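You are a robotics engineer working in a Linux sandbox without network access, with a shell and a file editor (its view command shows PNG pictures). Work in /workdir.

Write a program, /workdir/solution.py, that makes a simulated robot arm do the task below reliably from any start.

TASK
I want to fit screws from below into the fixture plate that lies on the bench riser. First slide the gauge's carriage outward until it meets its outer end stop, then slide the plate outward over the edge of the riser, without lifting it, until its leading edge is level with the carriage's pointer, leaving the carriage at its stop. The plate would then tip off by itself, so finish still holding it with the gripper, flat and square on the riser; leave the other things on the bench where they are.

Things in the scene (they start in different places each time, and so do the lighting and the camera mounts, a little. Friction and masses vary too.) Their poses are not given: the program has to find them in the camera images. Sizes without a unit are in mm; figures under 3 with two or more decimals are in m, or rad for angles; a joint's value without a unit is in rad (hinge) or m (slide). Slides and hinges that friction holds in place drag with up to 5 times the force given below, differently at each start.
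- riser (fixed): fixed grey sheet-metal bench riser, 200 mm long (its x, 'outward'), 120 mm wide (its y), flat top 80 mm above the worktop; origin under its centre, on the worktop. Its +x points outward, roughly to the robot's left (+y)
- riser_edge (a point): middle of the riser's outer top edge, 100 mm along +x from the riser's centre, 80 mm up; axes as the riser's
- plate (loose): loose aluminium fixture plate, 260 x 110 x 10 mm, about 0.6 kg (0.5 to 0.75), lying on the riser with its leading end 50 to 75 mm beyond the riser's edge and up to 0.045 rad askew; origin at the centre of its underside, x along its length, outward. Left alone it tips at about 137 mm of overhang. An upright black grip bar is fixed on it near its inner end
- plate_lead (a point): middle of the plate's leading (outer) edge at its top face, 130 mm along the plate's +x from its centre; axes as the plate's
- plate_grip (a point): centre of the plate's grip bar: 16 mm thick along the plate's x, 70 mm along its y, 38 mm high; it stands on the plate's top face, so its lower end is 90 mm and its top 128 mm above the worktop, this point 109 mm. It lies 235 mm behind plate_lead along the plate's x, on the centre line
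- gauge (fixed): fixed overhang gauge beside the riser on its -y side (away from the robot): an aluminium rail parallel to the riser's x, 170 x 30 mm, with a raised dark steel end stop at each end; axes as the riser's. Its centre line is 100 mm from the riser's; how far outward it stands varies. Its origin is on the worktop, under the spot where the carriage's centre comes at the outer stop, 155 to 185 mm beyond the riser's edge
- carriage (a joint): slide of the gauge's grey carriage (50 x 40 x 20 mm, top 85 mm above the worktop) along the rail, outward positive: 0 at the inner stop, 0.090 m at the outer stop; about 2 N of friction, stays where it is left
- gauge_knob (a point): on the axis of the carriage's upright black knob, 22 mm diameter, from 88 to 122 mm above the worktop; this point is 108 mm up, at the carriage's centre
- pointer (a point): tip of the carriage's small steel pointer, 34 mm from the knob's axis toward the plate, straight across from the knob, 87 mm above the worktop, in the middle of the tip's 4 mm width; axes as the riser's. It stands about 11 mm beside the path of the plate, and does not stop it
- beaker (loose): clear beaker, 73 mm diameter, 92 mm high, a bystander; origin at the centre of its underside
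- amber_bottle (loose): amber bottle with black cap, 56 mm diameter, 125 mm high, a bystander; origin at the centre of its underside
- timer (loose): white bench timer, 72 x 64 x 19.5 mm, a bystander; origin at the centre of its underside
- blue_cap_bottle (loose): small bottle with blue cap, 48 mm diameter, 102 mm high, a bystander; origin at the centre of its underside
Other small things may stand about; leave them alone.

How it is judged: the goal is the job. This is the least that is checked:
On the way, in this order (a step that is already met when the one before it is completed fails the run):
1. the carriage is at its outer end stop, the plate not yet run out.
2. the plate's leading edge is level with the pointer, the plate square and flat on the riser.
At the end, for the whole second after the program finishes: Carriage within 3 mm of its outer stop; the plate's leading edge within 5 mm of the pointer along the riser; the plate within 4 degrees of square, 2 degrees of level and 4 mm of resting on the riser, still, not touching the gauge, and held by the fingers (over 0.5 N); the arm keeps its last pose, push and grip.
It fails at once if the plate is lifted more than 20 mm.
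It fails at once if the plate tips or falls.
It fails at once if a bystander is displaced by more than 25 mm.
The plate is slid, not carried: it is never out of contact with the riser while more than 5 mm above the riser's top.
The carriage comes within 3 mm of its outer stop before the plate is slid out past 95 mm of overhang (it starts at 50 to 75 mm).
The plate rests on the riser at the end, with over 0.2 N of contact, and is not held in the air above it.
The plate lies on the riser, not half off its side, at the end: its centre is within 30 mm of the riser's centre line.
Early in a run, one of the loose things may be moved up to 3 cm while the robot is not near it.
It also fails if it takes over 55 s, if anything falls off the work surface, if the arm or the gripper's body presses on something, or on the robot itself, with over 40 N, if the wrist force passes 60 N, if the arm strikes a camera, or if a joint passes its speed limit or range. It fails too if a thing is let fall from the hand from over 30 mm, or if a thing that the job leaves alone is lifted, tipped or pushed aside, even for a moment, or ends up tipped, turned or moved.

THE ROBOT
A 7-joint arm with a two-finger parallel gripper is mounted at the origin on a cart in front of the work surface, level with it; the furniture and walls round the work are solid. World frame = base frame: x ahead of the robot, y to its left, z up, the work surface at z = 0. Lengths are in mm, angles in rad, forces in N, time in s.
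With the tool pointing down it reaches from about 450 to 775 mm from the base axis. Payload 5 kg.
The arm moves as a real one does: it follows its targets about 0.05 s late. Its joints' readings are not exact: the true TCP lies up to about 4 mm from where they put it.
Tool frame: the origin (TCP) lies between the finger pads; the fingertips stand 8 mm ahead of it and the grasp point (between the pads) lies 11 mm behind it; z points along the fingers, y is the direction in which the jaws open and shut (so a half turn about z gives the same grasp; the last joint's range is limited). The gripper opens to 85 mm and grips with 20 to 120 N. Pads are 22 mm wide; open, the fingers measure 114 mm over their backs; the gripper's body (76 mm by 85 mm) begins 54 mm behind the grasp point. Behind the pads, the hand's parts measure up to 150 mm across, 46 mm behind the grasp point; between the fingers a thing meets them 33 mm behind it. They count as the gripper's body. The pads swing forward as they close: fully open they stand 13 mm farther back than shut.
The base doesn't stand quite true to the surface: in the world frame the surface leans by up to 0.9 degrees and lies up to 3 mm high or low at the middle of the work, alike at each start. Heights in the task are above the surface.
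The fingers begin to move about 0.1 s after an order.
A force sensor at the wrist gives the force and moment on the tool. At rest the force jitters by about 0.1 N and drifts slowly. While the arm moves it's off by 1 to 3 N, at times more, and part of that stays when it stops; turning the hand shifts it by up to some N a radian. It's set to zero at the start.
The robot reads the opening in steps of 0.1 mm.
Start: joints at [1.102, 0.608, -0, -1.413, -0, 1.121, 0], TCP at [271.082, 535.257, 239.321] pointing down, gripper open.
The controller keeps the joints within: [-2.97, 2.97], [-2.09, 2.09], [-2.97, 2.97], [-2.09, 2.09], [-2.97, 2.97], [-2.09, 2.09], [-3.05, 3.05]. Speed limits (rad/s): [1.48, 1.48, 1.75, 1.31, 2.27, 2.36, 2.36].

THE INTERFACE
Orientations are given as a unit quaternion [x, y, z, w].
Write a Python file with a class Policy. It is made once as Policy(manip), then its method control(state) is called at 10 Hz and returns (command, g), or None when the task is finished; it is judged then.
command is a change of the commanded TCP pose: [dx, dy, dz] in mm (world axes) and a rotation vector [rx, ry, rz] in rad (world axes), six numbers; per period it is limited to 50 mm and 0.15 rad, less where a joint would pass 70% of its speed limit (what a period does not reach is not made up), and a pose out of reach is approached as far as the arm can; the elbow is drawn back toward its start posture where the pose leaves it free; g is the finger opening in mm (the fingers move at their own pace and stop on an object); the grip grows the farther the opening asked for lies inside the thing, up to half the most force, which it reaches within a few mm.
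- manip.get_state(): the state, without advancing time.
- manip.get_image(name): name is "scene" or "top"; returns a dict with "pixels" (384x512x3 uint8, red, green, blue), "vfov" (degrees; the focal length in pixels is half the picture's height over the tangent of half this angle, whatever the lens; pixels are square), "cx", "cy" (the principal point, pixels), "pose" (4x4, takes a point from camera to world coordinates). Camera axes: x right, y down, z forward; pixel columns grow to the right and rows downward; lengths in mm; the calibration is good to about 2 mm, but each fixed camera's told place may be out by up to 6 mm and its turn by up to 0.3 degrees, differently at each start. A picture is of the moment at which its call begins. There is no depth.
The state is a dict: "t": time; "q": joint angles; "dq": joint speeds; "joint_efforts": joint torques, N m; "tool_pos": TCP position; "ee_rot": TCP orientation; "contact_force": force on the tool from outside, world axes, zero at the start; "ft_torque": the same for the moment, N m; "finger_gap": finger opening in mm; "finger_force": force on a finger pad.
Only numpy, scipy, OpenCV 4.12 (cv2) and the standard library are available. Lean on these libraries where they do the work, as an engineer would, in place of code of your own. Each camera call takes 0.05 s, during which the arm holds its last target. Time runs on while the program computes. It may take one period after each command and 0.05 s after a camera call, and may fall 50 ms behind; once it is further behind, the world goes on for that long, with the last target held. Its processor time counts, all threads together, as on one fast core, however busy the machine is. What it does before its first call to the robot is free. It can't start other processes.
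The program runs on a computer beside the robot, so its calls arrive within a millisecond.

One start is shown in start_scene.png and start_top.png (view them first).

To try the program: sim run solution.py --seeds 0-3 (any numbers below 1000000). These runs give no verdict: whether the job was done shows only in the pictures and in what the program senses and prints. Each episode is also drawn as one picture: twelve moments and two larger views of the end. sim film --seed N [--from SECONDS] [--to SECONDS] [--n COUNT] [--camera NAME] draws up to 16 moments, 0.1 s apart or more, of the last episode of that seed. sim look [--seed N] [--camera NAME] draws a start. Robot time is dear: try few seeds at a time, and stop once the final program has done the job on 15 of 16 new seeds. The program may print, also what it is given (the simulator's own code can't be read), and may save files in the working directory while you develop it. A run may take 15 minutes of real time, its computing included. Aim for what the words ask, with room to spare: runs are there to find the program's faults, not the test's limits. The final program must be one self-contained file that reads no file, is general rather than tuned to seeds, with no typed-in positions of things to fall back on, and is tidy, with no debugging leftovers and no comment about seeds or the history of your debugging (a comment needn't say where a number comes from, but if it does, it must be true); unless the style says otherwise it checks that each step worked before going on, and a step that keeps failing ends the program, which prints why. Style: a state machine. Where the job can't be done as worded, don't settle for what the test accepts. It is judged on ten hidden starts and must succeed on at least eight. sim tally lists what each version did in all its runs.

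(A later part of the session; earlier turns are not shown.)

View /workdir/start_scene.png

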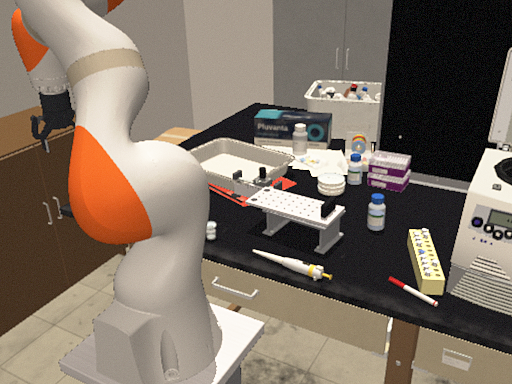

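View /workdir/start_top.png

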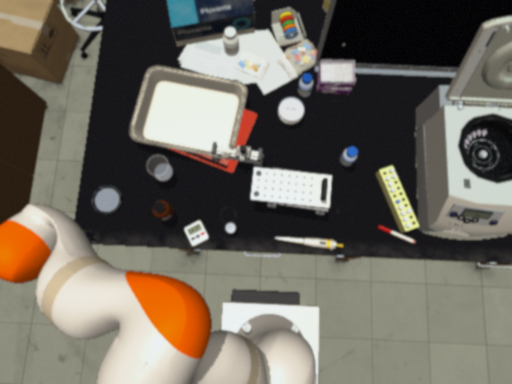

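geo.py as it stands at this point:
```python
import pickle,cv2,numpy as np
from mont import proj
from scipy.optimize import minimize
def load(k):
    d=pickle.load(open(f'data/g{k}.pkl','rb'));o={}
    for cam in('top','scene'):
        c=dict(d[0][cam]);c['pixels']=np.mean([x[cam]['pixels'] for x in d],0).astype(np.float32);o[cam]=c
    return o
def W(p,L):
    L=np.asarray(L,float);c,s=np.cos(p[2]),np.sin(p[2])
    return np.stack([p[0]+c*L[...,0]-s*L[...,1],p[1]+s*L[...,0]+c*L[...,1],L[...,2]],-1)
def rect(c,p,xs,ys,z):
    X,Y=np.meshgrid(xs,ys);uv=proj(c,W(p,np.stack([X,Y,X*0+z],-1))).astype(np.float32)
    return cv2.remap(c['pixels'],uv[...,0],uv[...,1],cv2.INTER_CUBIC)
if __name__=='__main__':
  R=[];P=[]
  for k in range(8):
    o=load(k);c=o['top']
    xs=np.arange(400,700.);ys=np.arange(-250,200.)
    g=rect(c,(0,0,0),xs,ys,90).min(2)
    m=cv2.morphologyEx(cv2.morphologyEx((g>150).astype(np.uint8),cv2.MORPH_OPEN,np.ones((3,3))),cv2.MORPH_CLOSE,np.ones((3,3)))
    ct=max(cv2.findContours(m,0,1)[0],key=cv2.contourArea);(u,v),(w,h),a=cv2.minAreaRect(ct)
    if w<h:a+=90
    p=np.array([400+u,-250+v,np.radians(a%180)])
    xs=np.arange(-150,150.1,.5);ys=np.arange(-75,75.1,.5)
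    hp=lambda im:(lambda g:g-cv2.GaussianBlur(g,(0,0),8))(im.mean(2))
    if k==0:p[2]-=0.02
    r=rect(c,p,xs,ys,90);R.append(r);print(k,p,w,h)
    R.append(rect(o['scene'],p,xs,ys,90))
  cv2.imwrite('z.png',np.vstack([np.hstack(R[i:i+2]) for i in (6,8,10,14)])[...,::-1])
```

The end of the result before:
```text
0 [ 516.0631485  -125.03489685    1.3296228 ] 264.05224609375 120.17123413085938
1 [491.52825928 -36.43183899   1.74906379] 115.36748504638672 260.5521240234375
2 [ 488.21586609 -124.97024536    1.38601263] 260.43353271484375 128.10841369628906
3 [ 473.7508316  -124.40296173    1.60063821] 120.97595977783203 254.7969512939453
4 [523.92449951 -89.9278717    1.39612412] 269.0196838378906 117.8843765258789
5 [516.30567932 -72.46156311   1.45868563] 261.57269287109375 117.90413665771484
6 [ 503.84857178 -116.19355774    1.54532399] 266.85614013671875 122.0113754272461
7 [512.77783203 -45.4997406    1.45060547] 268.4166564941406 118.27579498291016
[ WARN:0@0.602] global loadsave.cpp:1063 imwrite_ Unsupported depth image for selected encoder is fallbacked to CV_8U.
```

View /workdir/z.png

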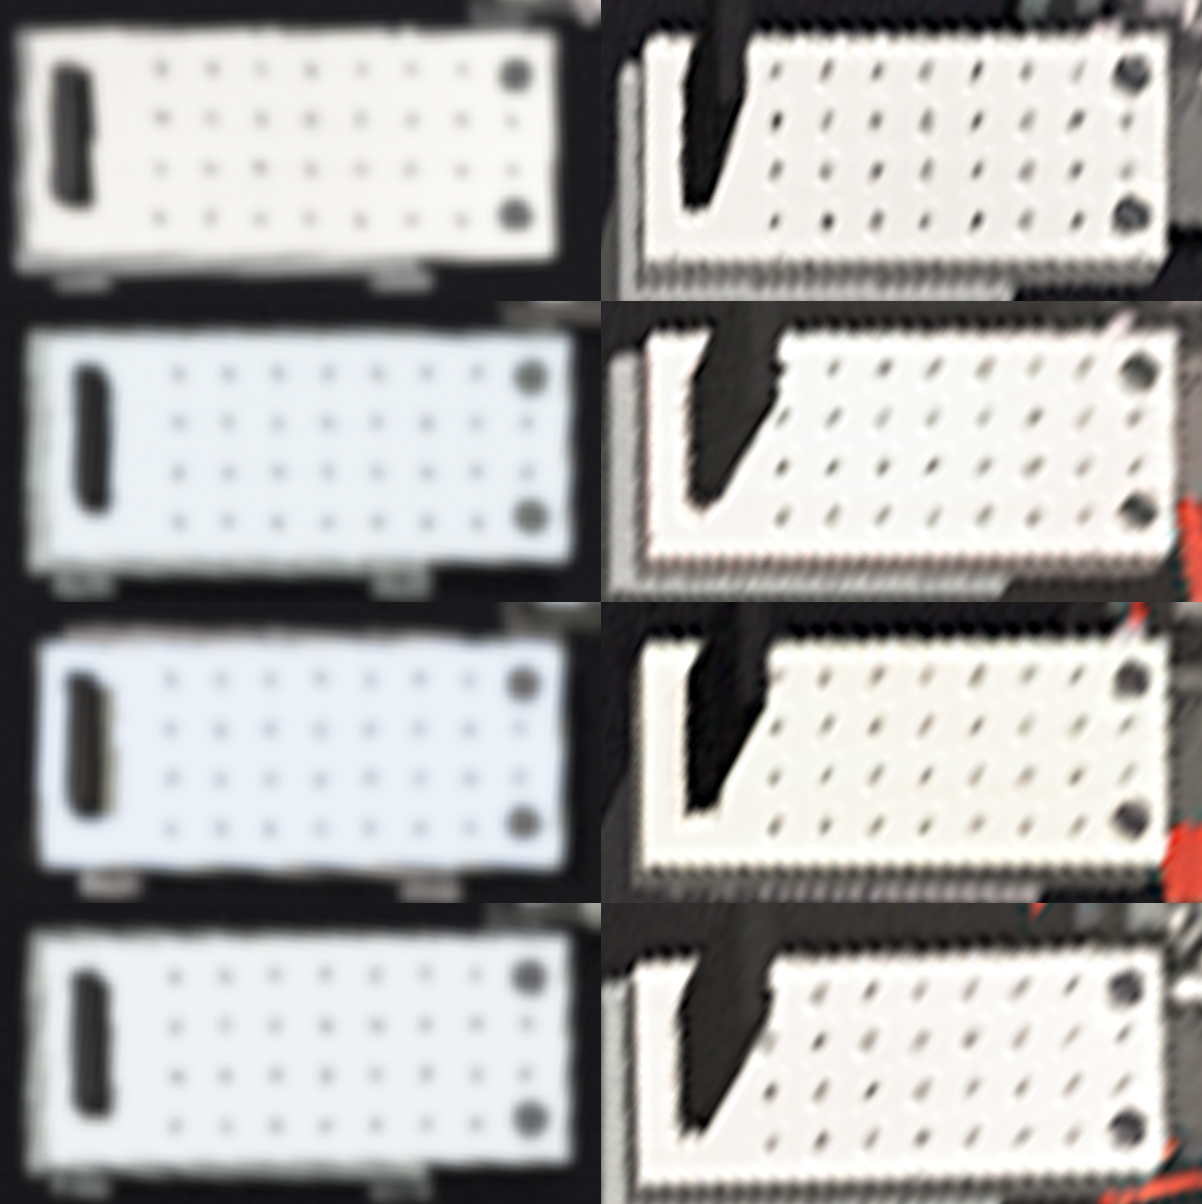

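```bash
cd /workdir; cat > geo2.py <<'E'
from geo import *
import time
def tmpl(xs,ys,blur,gx=-66.5):
    X,Y=np.meshgrid(xs,ys);st=xs[1]-xs[0]
    t=np.clip((130-abs(X))/st+.5,0,1)*np.clip((55-abs(Y))/st+.5,0,1)
    H=[(gx+25*i,y,2.5) for i in range(8) for y in(-37.5,-12.5,12.5,37.5)]+[(110,35,8),(110,-35,8)]
    for x,y,r in H:t=np.minimum(t,.3+.7*np.clip((np.hypot(X-x,Y-y)-r)/st+.5,0,1))
    t[(abs(X+105)<8)&(abs(Y)<35)]=0.1
    return cv2.GaussianBlur(t.astype(np.float32),(0,0),blur/st)
def coarse(c):
    t=tmpl(np.arange(-144,145,3.),np.arange(-69,70,3.),3);best=(-1,)
    xs=np.arange(-390,391,3.);ys=np.arange(-240,241,3.)
    for a in np.radians(np.arange(60,121,3)):
        r=cv2.matchTemplate(rect(c,(560,0,a),xs,ys,90).mean(2),t,cv2.TM_CCOEFF_NORMED);_,s,_,(u,v)=cv2.minMaxLoc(r)
        if s>best[0]:best=(s,np.r_[W((560,0,a),[xs[u]+144,ys[v]+69,0])[:2],a])
    return best
xs=np.arange(-56,122.);ys=np.arange(-47,48.)
hp=lambda g:g-cv2.GaussianBlur(g,(0,0),8)
def fine(c,p):
    t=hp(tmpl(xs,ys,2.5));t/=np.linalg.norm(t)
    def f(d):
        g=hp(rect(c,p+d*[1,1,.01],xs,ys,90).mean(2));return -(g*t).sum()/np.linalg.norm(g)
    d0=min((np.array([a,b,0.]) for a in range(-12,13,4) for b in range(-12,13,4)),key=f)
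    r=minimize(f,d0,method='Nelder-Mead',options=dict(initial_simplex=d0+np.vstack([np.zeros(3),2*np.eye(3)]),xatol=.05,fatol=1e-4))
    return -r.fun,p+r.x*[1,1,.01]
if __name__=='__main__':
  A=[];B=[];P={}
  for k in range(8):
    o=load(k);s,p=coarse(o['top']);s1,p1=fine(o['top'],p);s2,p2=fine(o['scene'],p1);print(k,s,s1,s2,p1.round(3),(p2-p1).round(3));P[k]=(p1,p2)
    X=np.arange(-150,150.1,.25);Y=np.arange(-75,75.1,.25)
    A.append(rect(o['top'],p1,X,Y,90));B.append(rect(o['scene'],p2,X,Y,90))
  pickle.dump(P,open('P.pkl','wb'))
  for M in(A,B):
    g=np.mean(M,0).mean(2);row=g[abs(abs(Y)-12.5)<1.5].mean(0)
    from scipy.signal import find_peaks
    print(X[find_peaks(-row,prominence=8)[0]]);row=g[abs(Y)<4].mean(0);d=np.gradient(row);print(X[find_peaks(abs(d),prominence=1)[0]])
    row=g[abs(abs(Y)-35)<1].mean(0);d=np.gradient(row);print(X[find_peaks(abs(d),prominence=3)[0]])
  cv2.imwrite('z.png',np.vstack([np.mean(A,0),np.mean(B,0)])[...,::-1].clip(0,255).astype(np.uint8))
  # gauge: side elevations from the scene camera and plan from the top
  R=[]
  for k in (1,3,5,6):
    o=load(k);p1,p2=P[k]
    X,Z=np.meshgrid(np.arange(80,320,1/3),np.arange(140,-10,-1/3))
    uv=proj(o['scene'],W(p2,np.stack([X,X*0-100,Z],-1))).astype(np.float32)
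    a=cv2.remap(o['scene']['pixels'],uv[...,0],uv[...,1],cv2.INTER_CUBIC)
    b=rect(o['top'],p1,np.arange(80,320,1/3),np.arange(-175,-25,1/3),85)
    R.append(np.hstack([a,b]))
  cv2.imwrite('z2.png',(255*(np.vstack(R)[...,::-1].clip(0,255)/255)**.7).astype(np.uint8))
E
python3 geo2.py
```

View /workdir/z2.png

```text
0 0.9213987588882446 0.9458345770835876 0.901485800743103 [ 516.078 -123.651    1.328] [-1.882 -1.507 -0.013]
1 0.9288450479507446 0.964795708656311 0.8920032382011414 [493.17  -34.329   1.752] [ 8.331 -4.97  -0.01 ]
2 0.9065956473350525 0.9649971127510071 0.9107456207275391 [ 494.746 -125.757    1.373] [-7.352  5.283 -0.011]
3 0.9198757410049438 0.9636128544807434 0.8914301991462708 [ 477.008 -127.151    1.606] [-1.001e+00  7.149e+00 -6.000e-03]
4 0.9228507280349731 0.9647705554962158 0.9081560969352722 [526.685 -85.254   1.394] [3.605e+00 2.443e+00 3.000e-03]
5 0.9503688812255859 0.9545000195503235 0.9158452153205872 [515.588 -71.012   1.456] [2.282e+00 2.807e+00 2.000e-03]
6 0.9126636981964111 0.9609043598175049 0.9045682549476624 [ 508.302 -113.099    1.554] [ 8.3900e+00  1.0156e+01 -1.0000e-02]
7 0.9272875189781189 0.9650782942771912 0.8888416886329651 [514.882 -41.371   1.442] [-6.99  -1.505 -0.015]
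[-106.5   -66.5   -41.5   -16.5     8.5    33.25   58.25   83.5   108.5 ]
[-132.   -119.    -99.25  129.75]
[-133.25 -101.75  101.75  118.25  131.  ]
[-110.    -67.5   -42.25  -17.25    7.75   33.25   58.25   83.5   108.75
  133.25]
[-133.75 -114.    -91.    -82.    128.25]
[-134.   -112.5   -65.5   -45.    -40.25  -19.25  -14.5     5.25   10.25
   30.75   36.     55.75   60.75   81.     86.5   101.75  120.25  129.25]
```

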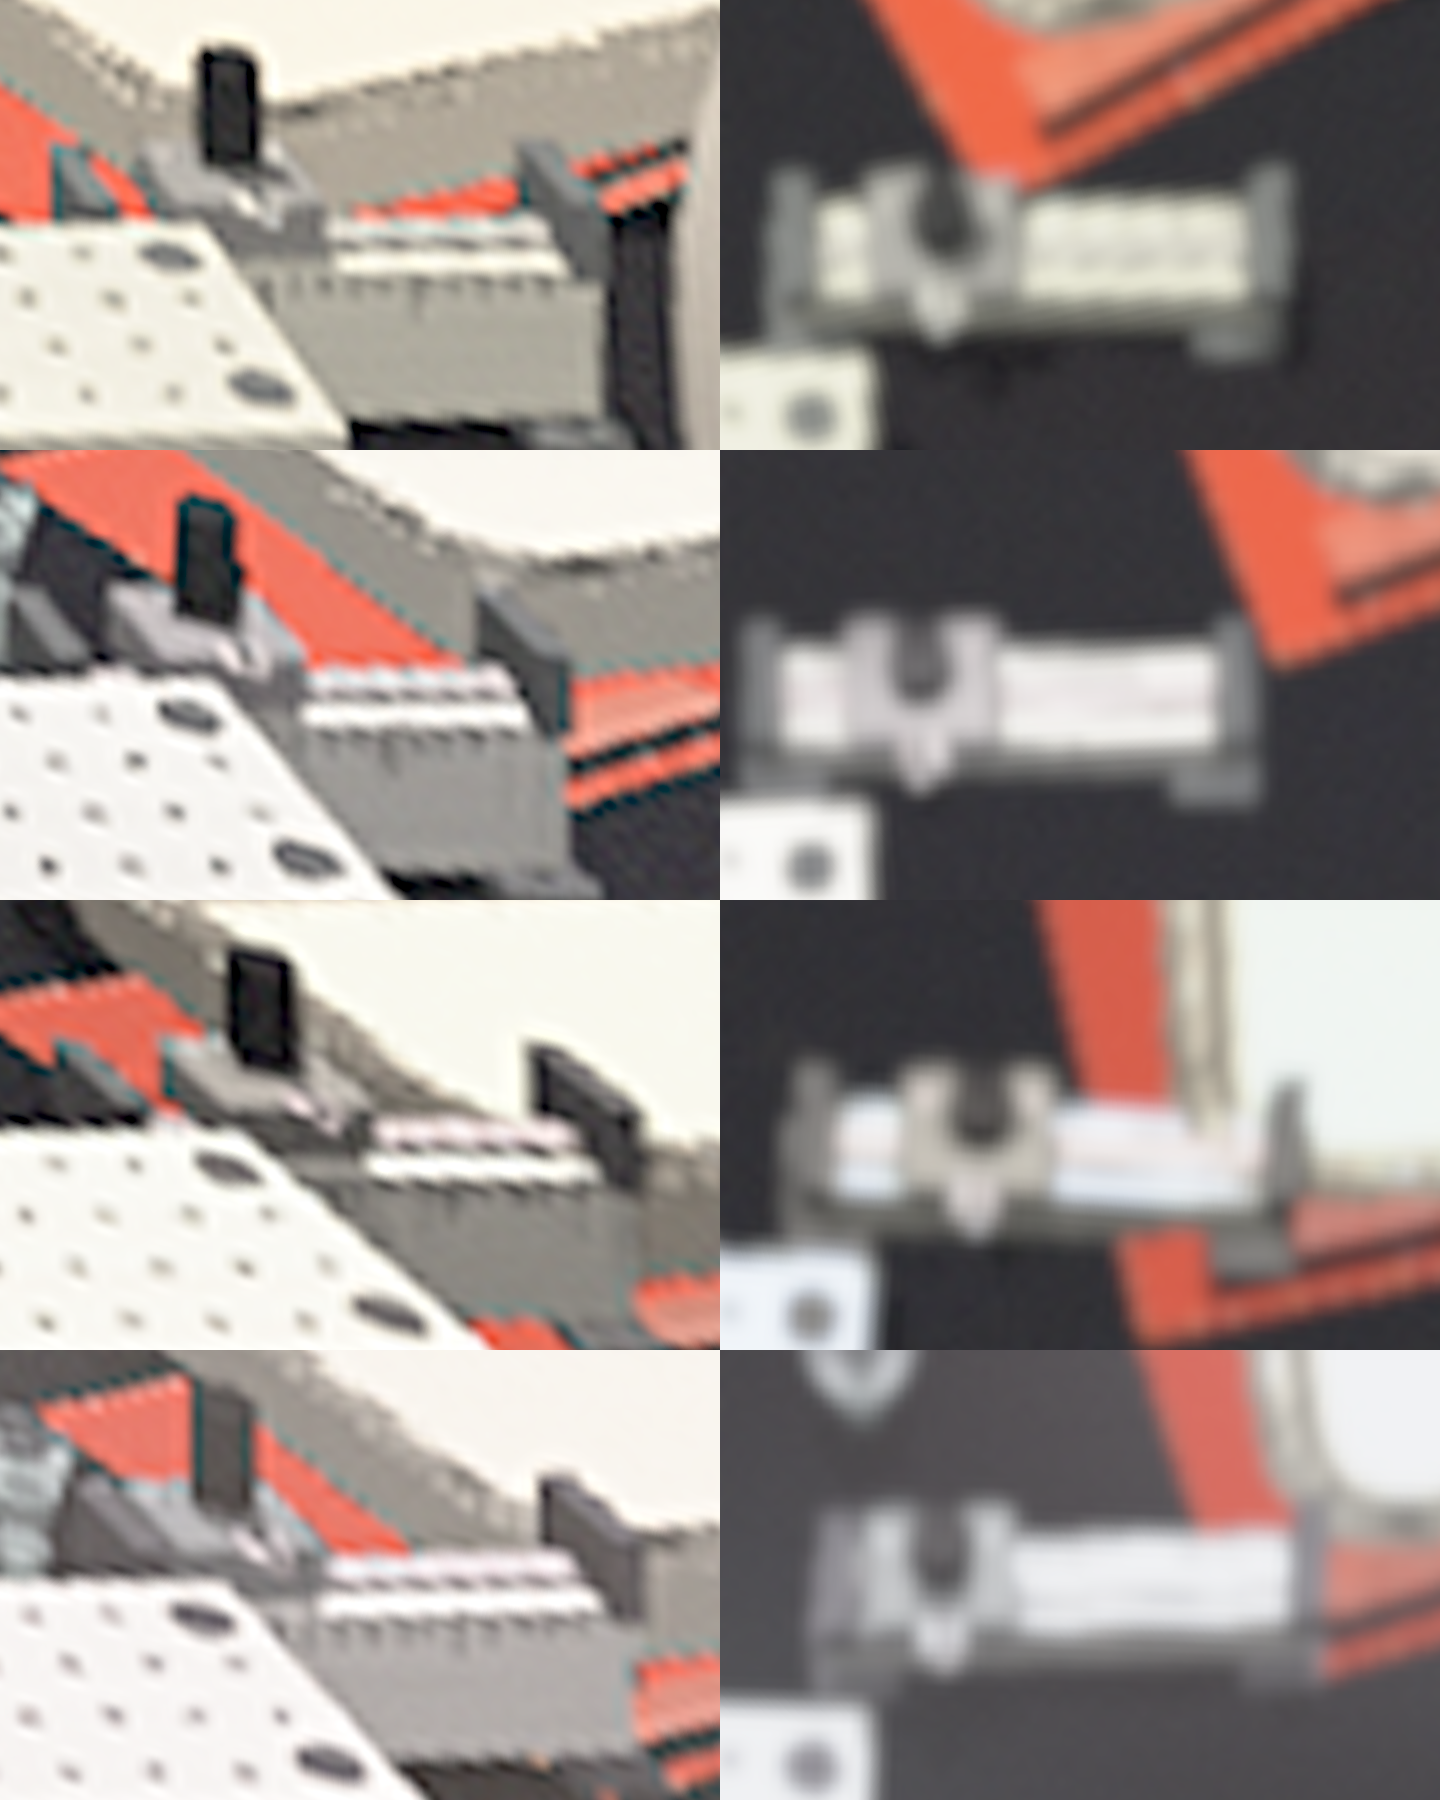

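```bash
cd /workdir; cat > vision_part.py <<'E'
"""Run the gauge's carriage to its outer stop, then slide the plate out to the pointer.

The cameras find the plate and the gauge. Touch then ties them to the arm: the knob at
its stop and the plate's grip bar are both gripped with the jaws closing along the riser,
so the distance between them is measured by the arm alone. The top camera checks each step.

Units are mm, rad, N and s. A planar pose is (x, y, yaw) in the world frame.
"""
from typing import NamedTuple

import cv2
import numpy as np
from scipy.optimize import minimize
from scipy.spatial.transform import Rotation

cv2.setNumThreads(1)

# The plate, in its own frame.
PLATE_TOP = 90.0
PLATE_LEAD = 130.0
PLATE_HALF_WIDTH = 55.0
BAR_X = -105.0
PLATE_HOLES = ([(x, y, 2.5) for x in range(-65, 111, 25) for y in (-37.5, -12.5, 12.5, 37.5)]
               + [(111.5, y, 8.0) for y in (-35.0, 35.0)])      # x, y, radius

# The gauge.
GAUGE_TO_RISER = 100.0      # between their centre lines
CARRIAGE_TRAVEL = 90.0
KNOB_RADIUS = 11.0

# Least correlation of a model with the picture for a fit to be believed.
MIN_PLATE_MATCH = 0.7
MIN_GAUGE_MATCH = 0.7


# ------------------------------------------------------------------------------ geometry

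def axes(yaw):
    """The world's unit vectors along and across a heading."""
    c, s = np.cos(yaw), np.sin(yaw)
    return np.array([c, s, 0.0]), np.array([-s, c, 0.0])


def to_world(pose, points):
    """Points given in the frame of a planar pose, in the world frame."""
    return np.asarray(points, float) @ np.array([*axes(pose[2]), (0, 0, 1)]) + (*pose[:2], 0)


def to_local(pose, points):
    """World points in the frame of a planar pose."""
    return (np.asarray(points, float) - (*pose[:2], 0)) @ np.array([*axes(pose[2]), (0, 0, 1)]).T


# -------------------------------------------------------------------------------- vision

class View:
    """The mean of a few pictures from one camera, with its calibration."""

    def __init__(self, shots):
        shot = shots[0]
        # The darkest channel keeps bare metal bright and turns coloured clutter dark.
        self.grey = np.mean([s["pixels"] for s in shots], axis=0, dtype=np.float32).min(axis=2)
        self.focal = self.grey.shape[0] / 2 / np.tan(np.radians(shot["vfov"]) / 2)
        self.centre = np.array([shot["cx"], shot["cy"]])
        pose = np.asarray(shot["pose"], float)
        self.rotation, self.origin = pose[:3, :3], pose[:3, 3]

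    def project(self, points):
        local = (points - self.origin) @ self.rotation
        return local[..., :2] / local[..., 2:] * self.focal + self.centre

    def plan(self, pose, xs, ys):
        """The picture resampled on a grid in the plane of the plate's top face."""
        x, y = np.meshgrid(xs, ys)
        pixels = self.project(to_world(pose, np.dstack([x, y, np.full_like(x, PLATE_TOP)])))
        return cv2.remap(self.grey, pixels.astype(np.float32), None, cv2.INTER_CUBIC)


def refine(cost, start, scale):
    """Minimise cost near start; scale is the size of a first step in each parameter."""
    n = len(start)
    options = dict(initial_simplex=np.vstack([np.zeros(n), np.eye(n)]),
                   xatol=0.03, fatol=1e-3, maxfev=300)
    result = minimize(lambda d: cost(start + d * scale), np.zeros(n),
                      method="Nelder-Mead", options=options)
    return start + result.x * scale


def draw_plate(xs, ys):
    """The plate seen from above on a dark ground, on the given grid of its own frame."""
    x, y = np.meshgrid(xs, ys)
    step = xs[1] - xs[0]

    def inside(depth):
        return np.clip(depth / step + 0.5, 0, 1)

    picture = inside(PLATE_LEAD - abs(x)) * inside(PLATE_HALF_WIDTH - abs(y))
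    picture *= 1 - 0.9 * inside(8 - abs(x - BAR_X)) * inside(35 - abs(y))
    for hx, hy, radius in PLATE_HOLES:
        picture = np.minimum(picture, 1 - 0.7 * inside(radius - np.hypot(x - hx, y - hy)))
    return cv2.GaussianBlur(picture.astype(np.float32), (0, 0), 2.5 / step)


def search_plate(view):
    """The plate's rough pose, searched for over the bench in front of the arm."""
    step = 4.0
    model_x, model_y = np.arange(-36, 37) * step, np.arange(-17, 18) * step
    xs, ys = np.arange(-125, 126) * step, np.arange(-75, 76) * step
    model = draw_plate(model_x, model_y)
    found = []
    for yaw in np.radians(np.arange(54, 127, 3)):
        frame = (600.0, 0.0, yaw)
        scores = cv2.matchTemplate(view.plan(frame, xs, ys), model, cv2.TM_CCOEFF_NORMED)
        _, score, _, (col, row) = cv2.minMaxLoc(scores)
        x, y, _ = to_world(frame, (xs[col] - model_x[0], ys[row] - model_y[0], 0))
        found.append((score, x, y, yaw))
    return np.array(max(found)[1:])


def fit_plate(view, guess, reach=8, from_x=-52.0):
    """The plate's pose from its holes outward of from_x, or None if they aren't there."""
    xs, ys = np.arange(from_x, 124.0, 1.5), np.arange(-46.5, 47.0, 1.5)

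    def detail(picture):
        picture = picture - cv2.GaussianBlur(picture, (0, 0), 5)
        return picture / (np.linalg.norm(picture) + 1e-9)

    model = detail(draw_plate(xs, ys))

    def cost(pose):
        return -float(np.sum(model * detail(view.plan(pose, xs, ys))))

    shifts = range(-reach, reach + 1, 4)
    start = min((guess + (dx, dy, 0) for dx in shifts for dy in shifts), key=cost)
    pose = refine(cost, start, np.array([2, 2, 0.02]))
    return pose if -cost(pose) > MIN_PLATE_MATCH else None


def fuse(views, poses):
    """The (x, y) at the plate's height that lies nearest to each camera's line of sight."""
    rows, sides = [], []
    for view, pose in zip(views, poses):
        ray = (*pose[:2], PLATE_TOP) - view.origin
        off_ray = (np.eye(3) - np.outer(ray, ray) / (ray @ ray))[:, :2]
        rows.append(off_ray)
        sides.append(off_ray @ pose[:2])
    return np.linalg.lstsq(np.vstack(rows), np.concatenate(sides), rcond=None)[0]


class Gauge(NamedTuple):
    pose: np.ndarray        # origin under the knob at the outer stop
    to_go: float            # from the carriage to the outer stop

    @property
    def knob(self):
        return to_world(self.pose, (-self.to_go, 0, 0))


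GROUND, RAIL_SIDE, RAIL_TOP, STOP, CARRIAGE_SIDE, CARRIAGE_TOP, POINTER, KNOB = range(8)
PART_SHADES = np.float32([0.1, 0.25, 1.0, 0.3, 0.2, 0.6, 0.8, 0.1])


def gauge_parts(to_go):
    """The gauge as (part, corners of a convex solid) in its own frame, lowest first."""
    def box(xs, ys, zs):
        return [(x, y, z) for x in xs for y in ys for z in zs]

    c = -to_go
    return [
        (RAIL_SIDE, box((-130, 40), (-15, 15), (0, 64))),
        (RAIL_TOP, box((-127, 37), (-15, 15), (64,))),
        (STOP, box((-127, -115), (-20, 20), (64, 85))),
        (STOP, box((25, 37), (-20, 20), (64, 85))),
        (CARRIAGE_SIDE, box((c - 25, c + 25), (-20, 20), (65, 85))),
        (CARRIAGE_TOP, box((c - 25, c + 25), (-20, 20), (85,))),
        (POINTER, box((c - 7, c + 7), (14, 26), (87,)) + box((c - 2, c + 2), (34,), (87,))),
        (KNOB, [(c + KNOB_RADIUS * np.cos(a), KNOB_RADIUS * np.sin(a), z)
                for a in np.arange(12) * np.pi / 6 for z in (88, 122)]),
    ]


def draw_gauge(view, gauge, corner, size):
    """How much of each pixel each part covers, in a window of the picture."""
    fine = 4
    labels = np.full((size[1] * fine, size[0] * fine), GROUND, np.uint8)
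    for part, points in gauge_parts(gauge.to_go):
        pixels = (view.project(to_world(gauge.pose, points)) - corner + 0.5) * fine - 0.5
        hull = cv2.convexHull(np.round(pixels * 16).astype(np.int32))
        cv2.fillConvexPoly(labels, hull, part, shift=4)
    cover = [cv2.resize((labels == part).astype(np.float32), size, interpolation=cv2.INTER_AREA)
             for part in range(len(PART_SHADES))]
    return cv2.GaussianBlur(cv2.merge(cover), (0, 0), 0.9)


def fit_gauge(view, guess):
    """The gauge and its carriage near the pose guess, or None if they aren't there."""
    margin = 18         # pixels searched round the guess
    outline = view.project(to_world(guess, np.vstack([points for _, points in gauge_parts(0)])))
    corner = np.floor(outline.min(axis=0)).astype(int) - 4
    size = tuple(int(n) + 9 for n in np.ptp(outline, axis=0))

    def window(origin, extent):
        return cv2.getRectSubPix(view.grey, extent, tuple(origin + (np.array(extent) - 1) / 2))

    area = window(corner - margin, (size[0] + 2 * margin, size[1] + 2 * margin))
    found = []
    for yaw in guess[2] + np.arange(-2, 3) * 0.05:
        for to_go in np.arange(0, CARRIAGE_TRAVEL + 1, 6):
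            cover = draw_gauge(view, Gauge((*guess[:2], yaw), to_go), corner, size)
            scores = cv2.matchTemplate(area, cover @ PART_SHADES, cv2.TM_CCOEFF_NORMED,
                                       mask=(cover[..., GROUND] < 0.5).astype(np.float32))
            _, score, _, place = cv2.minMaxLoc(np.nan_to_num(scores, posinf=0, neginf=0))
            found.append((score, place, yaw, to_go))
    score, place, yaw, to_go = max(found)
    if score < MIN_GAUGE_MATCH:
        return None

    shift = np.array(place) - margin
    middle = to_world(guess, (-CARRIAGE_TRAVEL / 2, 0, 75))
    pixels_per_mm = (view.project(middle + np.eye(3)[:2]) - view.project(middle)).T
    start = np.array([*(guess[:2] + np.linalg.solve(pixels_per_mm, shift)), yaw, to_go])
    corner += shift

    def cover_of(params):
        return draw_gauge(view, Gauge(params[:3], params[3]), corner, size)

    mask = cover_of(start)[..., GROUND] < 0.6
    seen = window(corner, size)[mask]

    def cost(params):
        """Robust misfit, with each part's shade chosen to suit the lighting."""
        cover = cover_of(params)[mask]
        error = cover @ np.linalg.lstsq(cover, seen, rcond=None)[0] - seen
        return float(np.mean(np.log1p((error / 15) ** 2)))

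    for scale in (1.0, 0.5):
        start = refine(cost, start, scale * np.array([2, 2, 0.03, 3]))
    return Gauge(start[:3], start[3])


def gauge_beside(plate):
    """The pose about which the gauge stands, going by the plate before it is run out."""
    return np.array([*to_world(plate, (PLATE_LEAD + 107.5, -GAUGE_TO_RISER, 0))[:2], plate[2]])
E
cat > vt.py <<'E'
from vision_part import *
import pickle,time,vision_part as V
R=[]
for k in range(8):
    d=pickle.load(open(f'data/g{k}.pkl','rb'));t0=time.process_time()
    top,sc=[View([x[c] for x in d]) for c in('top','scene')]
    p=fit_plate(top,search_plate(top));t1=time.process_time();p2=fit_plate(sc,p,20);f=fuse((top,sc),(p,p2));t2=time.process_time()
    V.max=lambda x:(print('  score',round(max(x)[0],3),end=' '),max(x))[1]
    g=fit_gauge(top,gauge_beside(p));del V.max
    print(k,p.round(3),(f-p[:2]).round(1),to_local(g.pose,(*p[:2],0)).round(1),round(g.pose[2]-p[2],3),g.to_go.round(1),np.diff([t0,t1,t2,time.process_time()]).round(2))
    c=top.project(to_world(g.pose,(-45,0,70))).astype(int)-(40,20)
    im=cv2.resize(d[0]['top']['pixels'][c[1]:c[1]+40,c[0]:c[0]+80,::-1],None,fx=8,fy=8,interpolation=cv2.INTER_CUBIC)
    for part,pts in gauge_parts(g.to_go):
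        cv2.polylines(im,[cv2.convexHull(((top.project(to_world(g.pose,pts))-c+.5)*8).astype(np.int32))],True,(0,255,0))
    R.append(im)
cv2.imwrite('z.png',np.vstack([np.hstack(R[i:i+2]) for i in range(0,8,2)]))
E
OMP_NUM_THREADS=1 python3 vt.py
```

View /workdir/z.png

```text
  score 0.93 0 [ 515.722 -125.119    1.328] [-0.3 -0.5] [-245.2  102.8    0. ] 0.047 52.7 [0.1  0.07 0.28]
  score 0.94 1 [493.425 -35.814   1.752] [ 2.8 -3.2] [-232.1   97.4    0. ] 0.001 75.9 [0.1  0.07 0.27]
  score 0.914 2 [ 494.469 -127.229    1.373] [-2.5  3.2] [-241.8  102.7    0. ] 0.042 69.6 [0.1  0.07 0.26]
  score 0.936 3 [ 477.056 -128.691    1.606] [-1.1  3.4] [-220.   97.    0.] 0.002 71.4 [0.1  0.06 0.23]
  score 0.951 4 [526.443 -86.699   1.394] [0.6 0.7] [-230.1   99.8    0. ] 0.01 70.4 [0.1  0.06 0.24]
  score 0.924 5 [515.413 -72.531   1.455] [0.2 1. ] [-233.2  105.6    0. ] 0.047 70.7 [0.09 0.07 0.24]
  score 0.96 6 [ 508.269 -114.562    1.555] [0.9 3.7] [-249.2   96.4    0. ] -0.031 90.8 [0.1  0.06 0.24]
  score 0.913 7 [514.732 -42.771   1.442] [-1.5  0.2] [-221.5  102.2    0. ] 0.042 77.9 [0.1  0.07 0.26]
```

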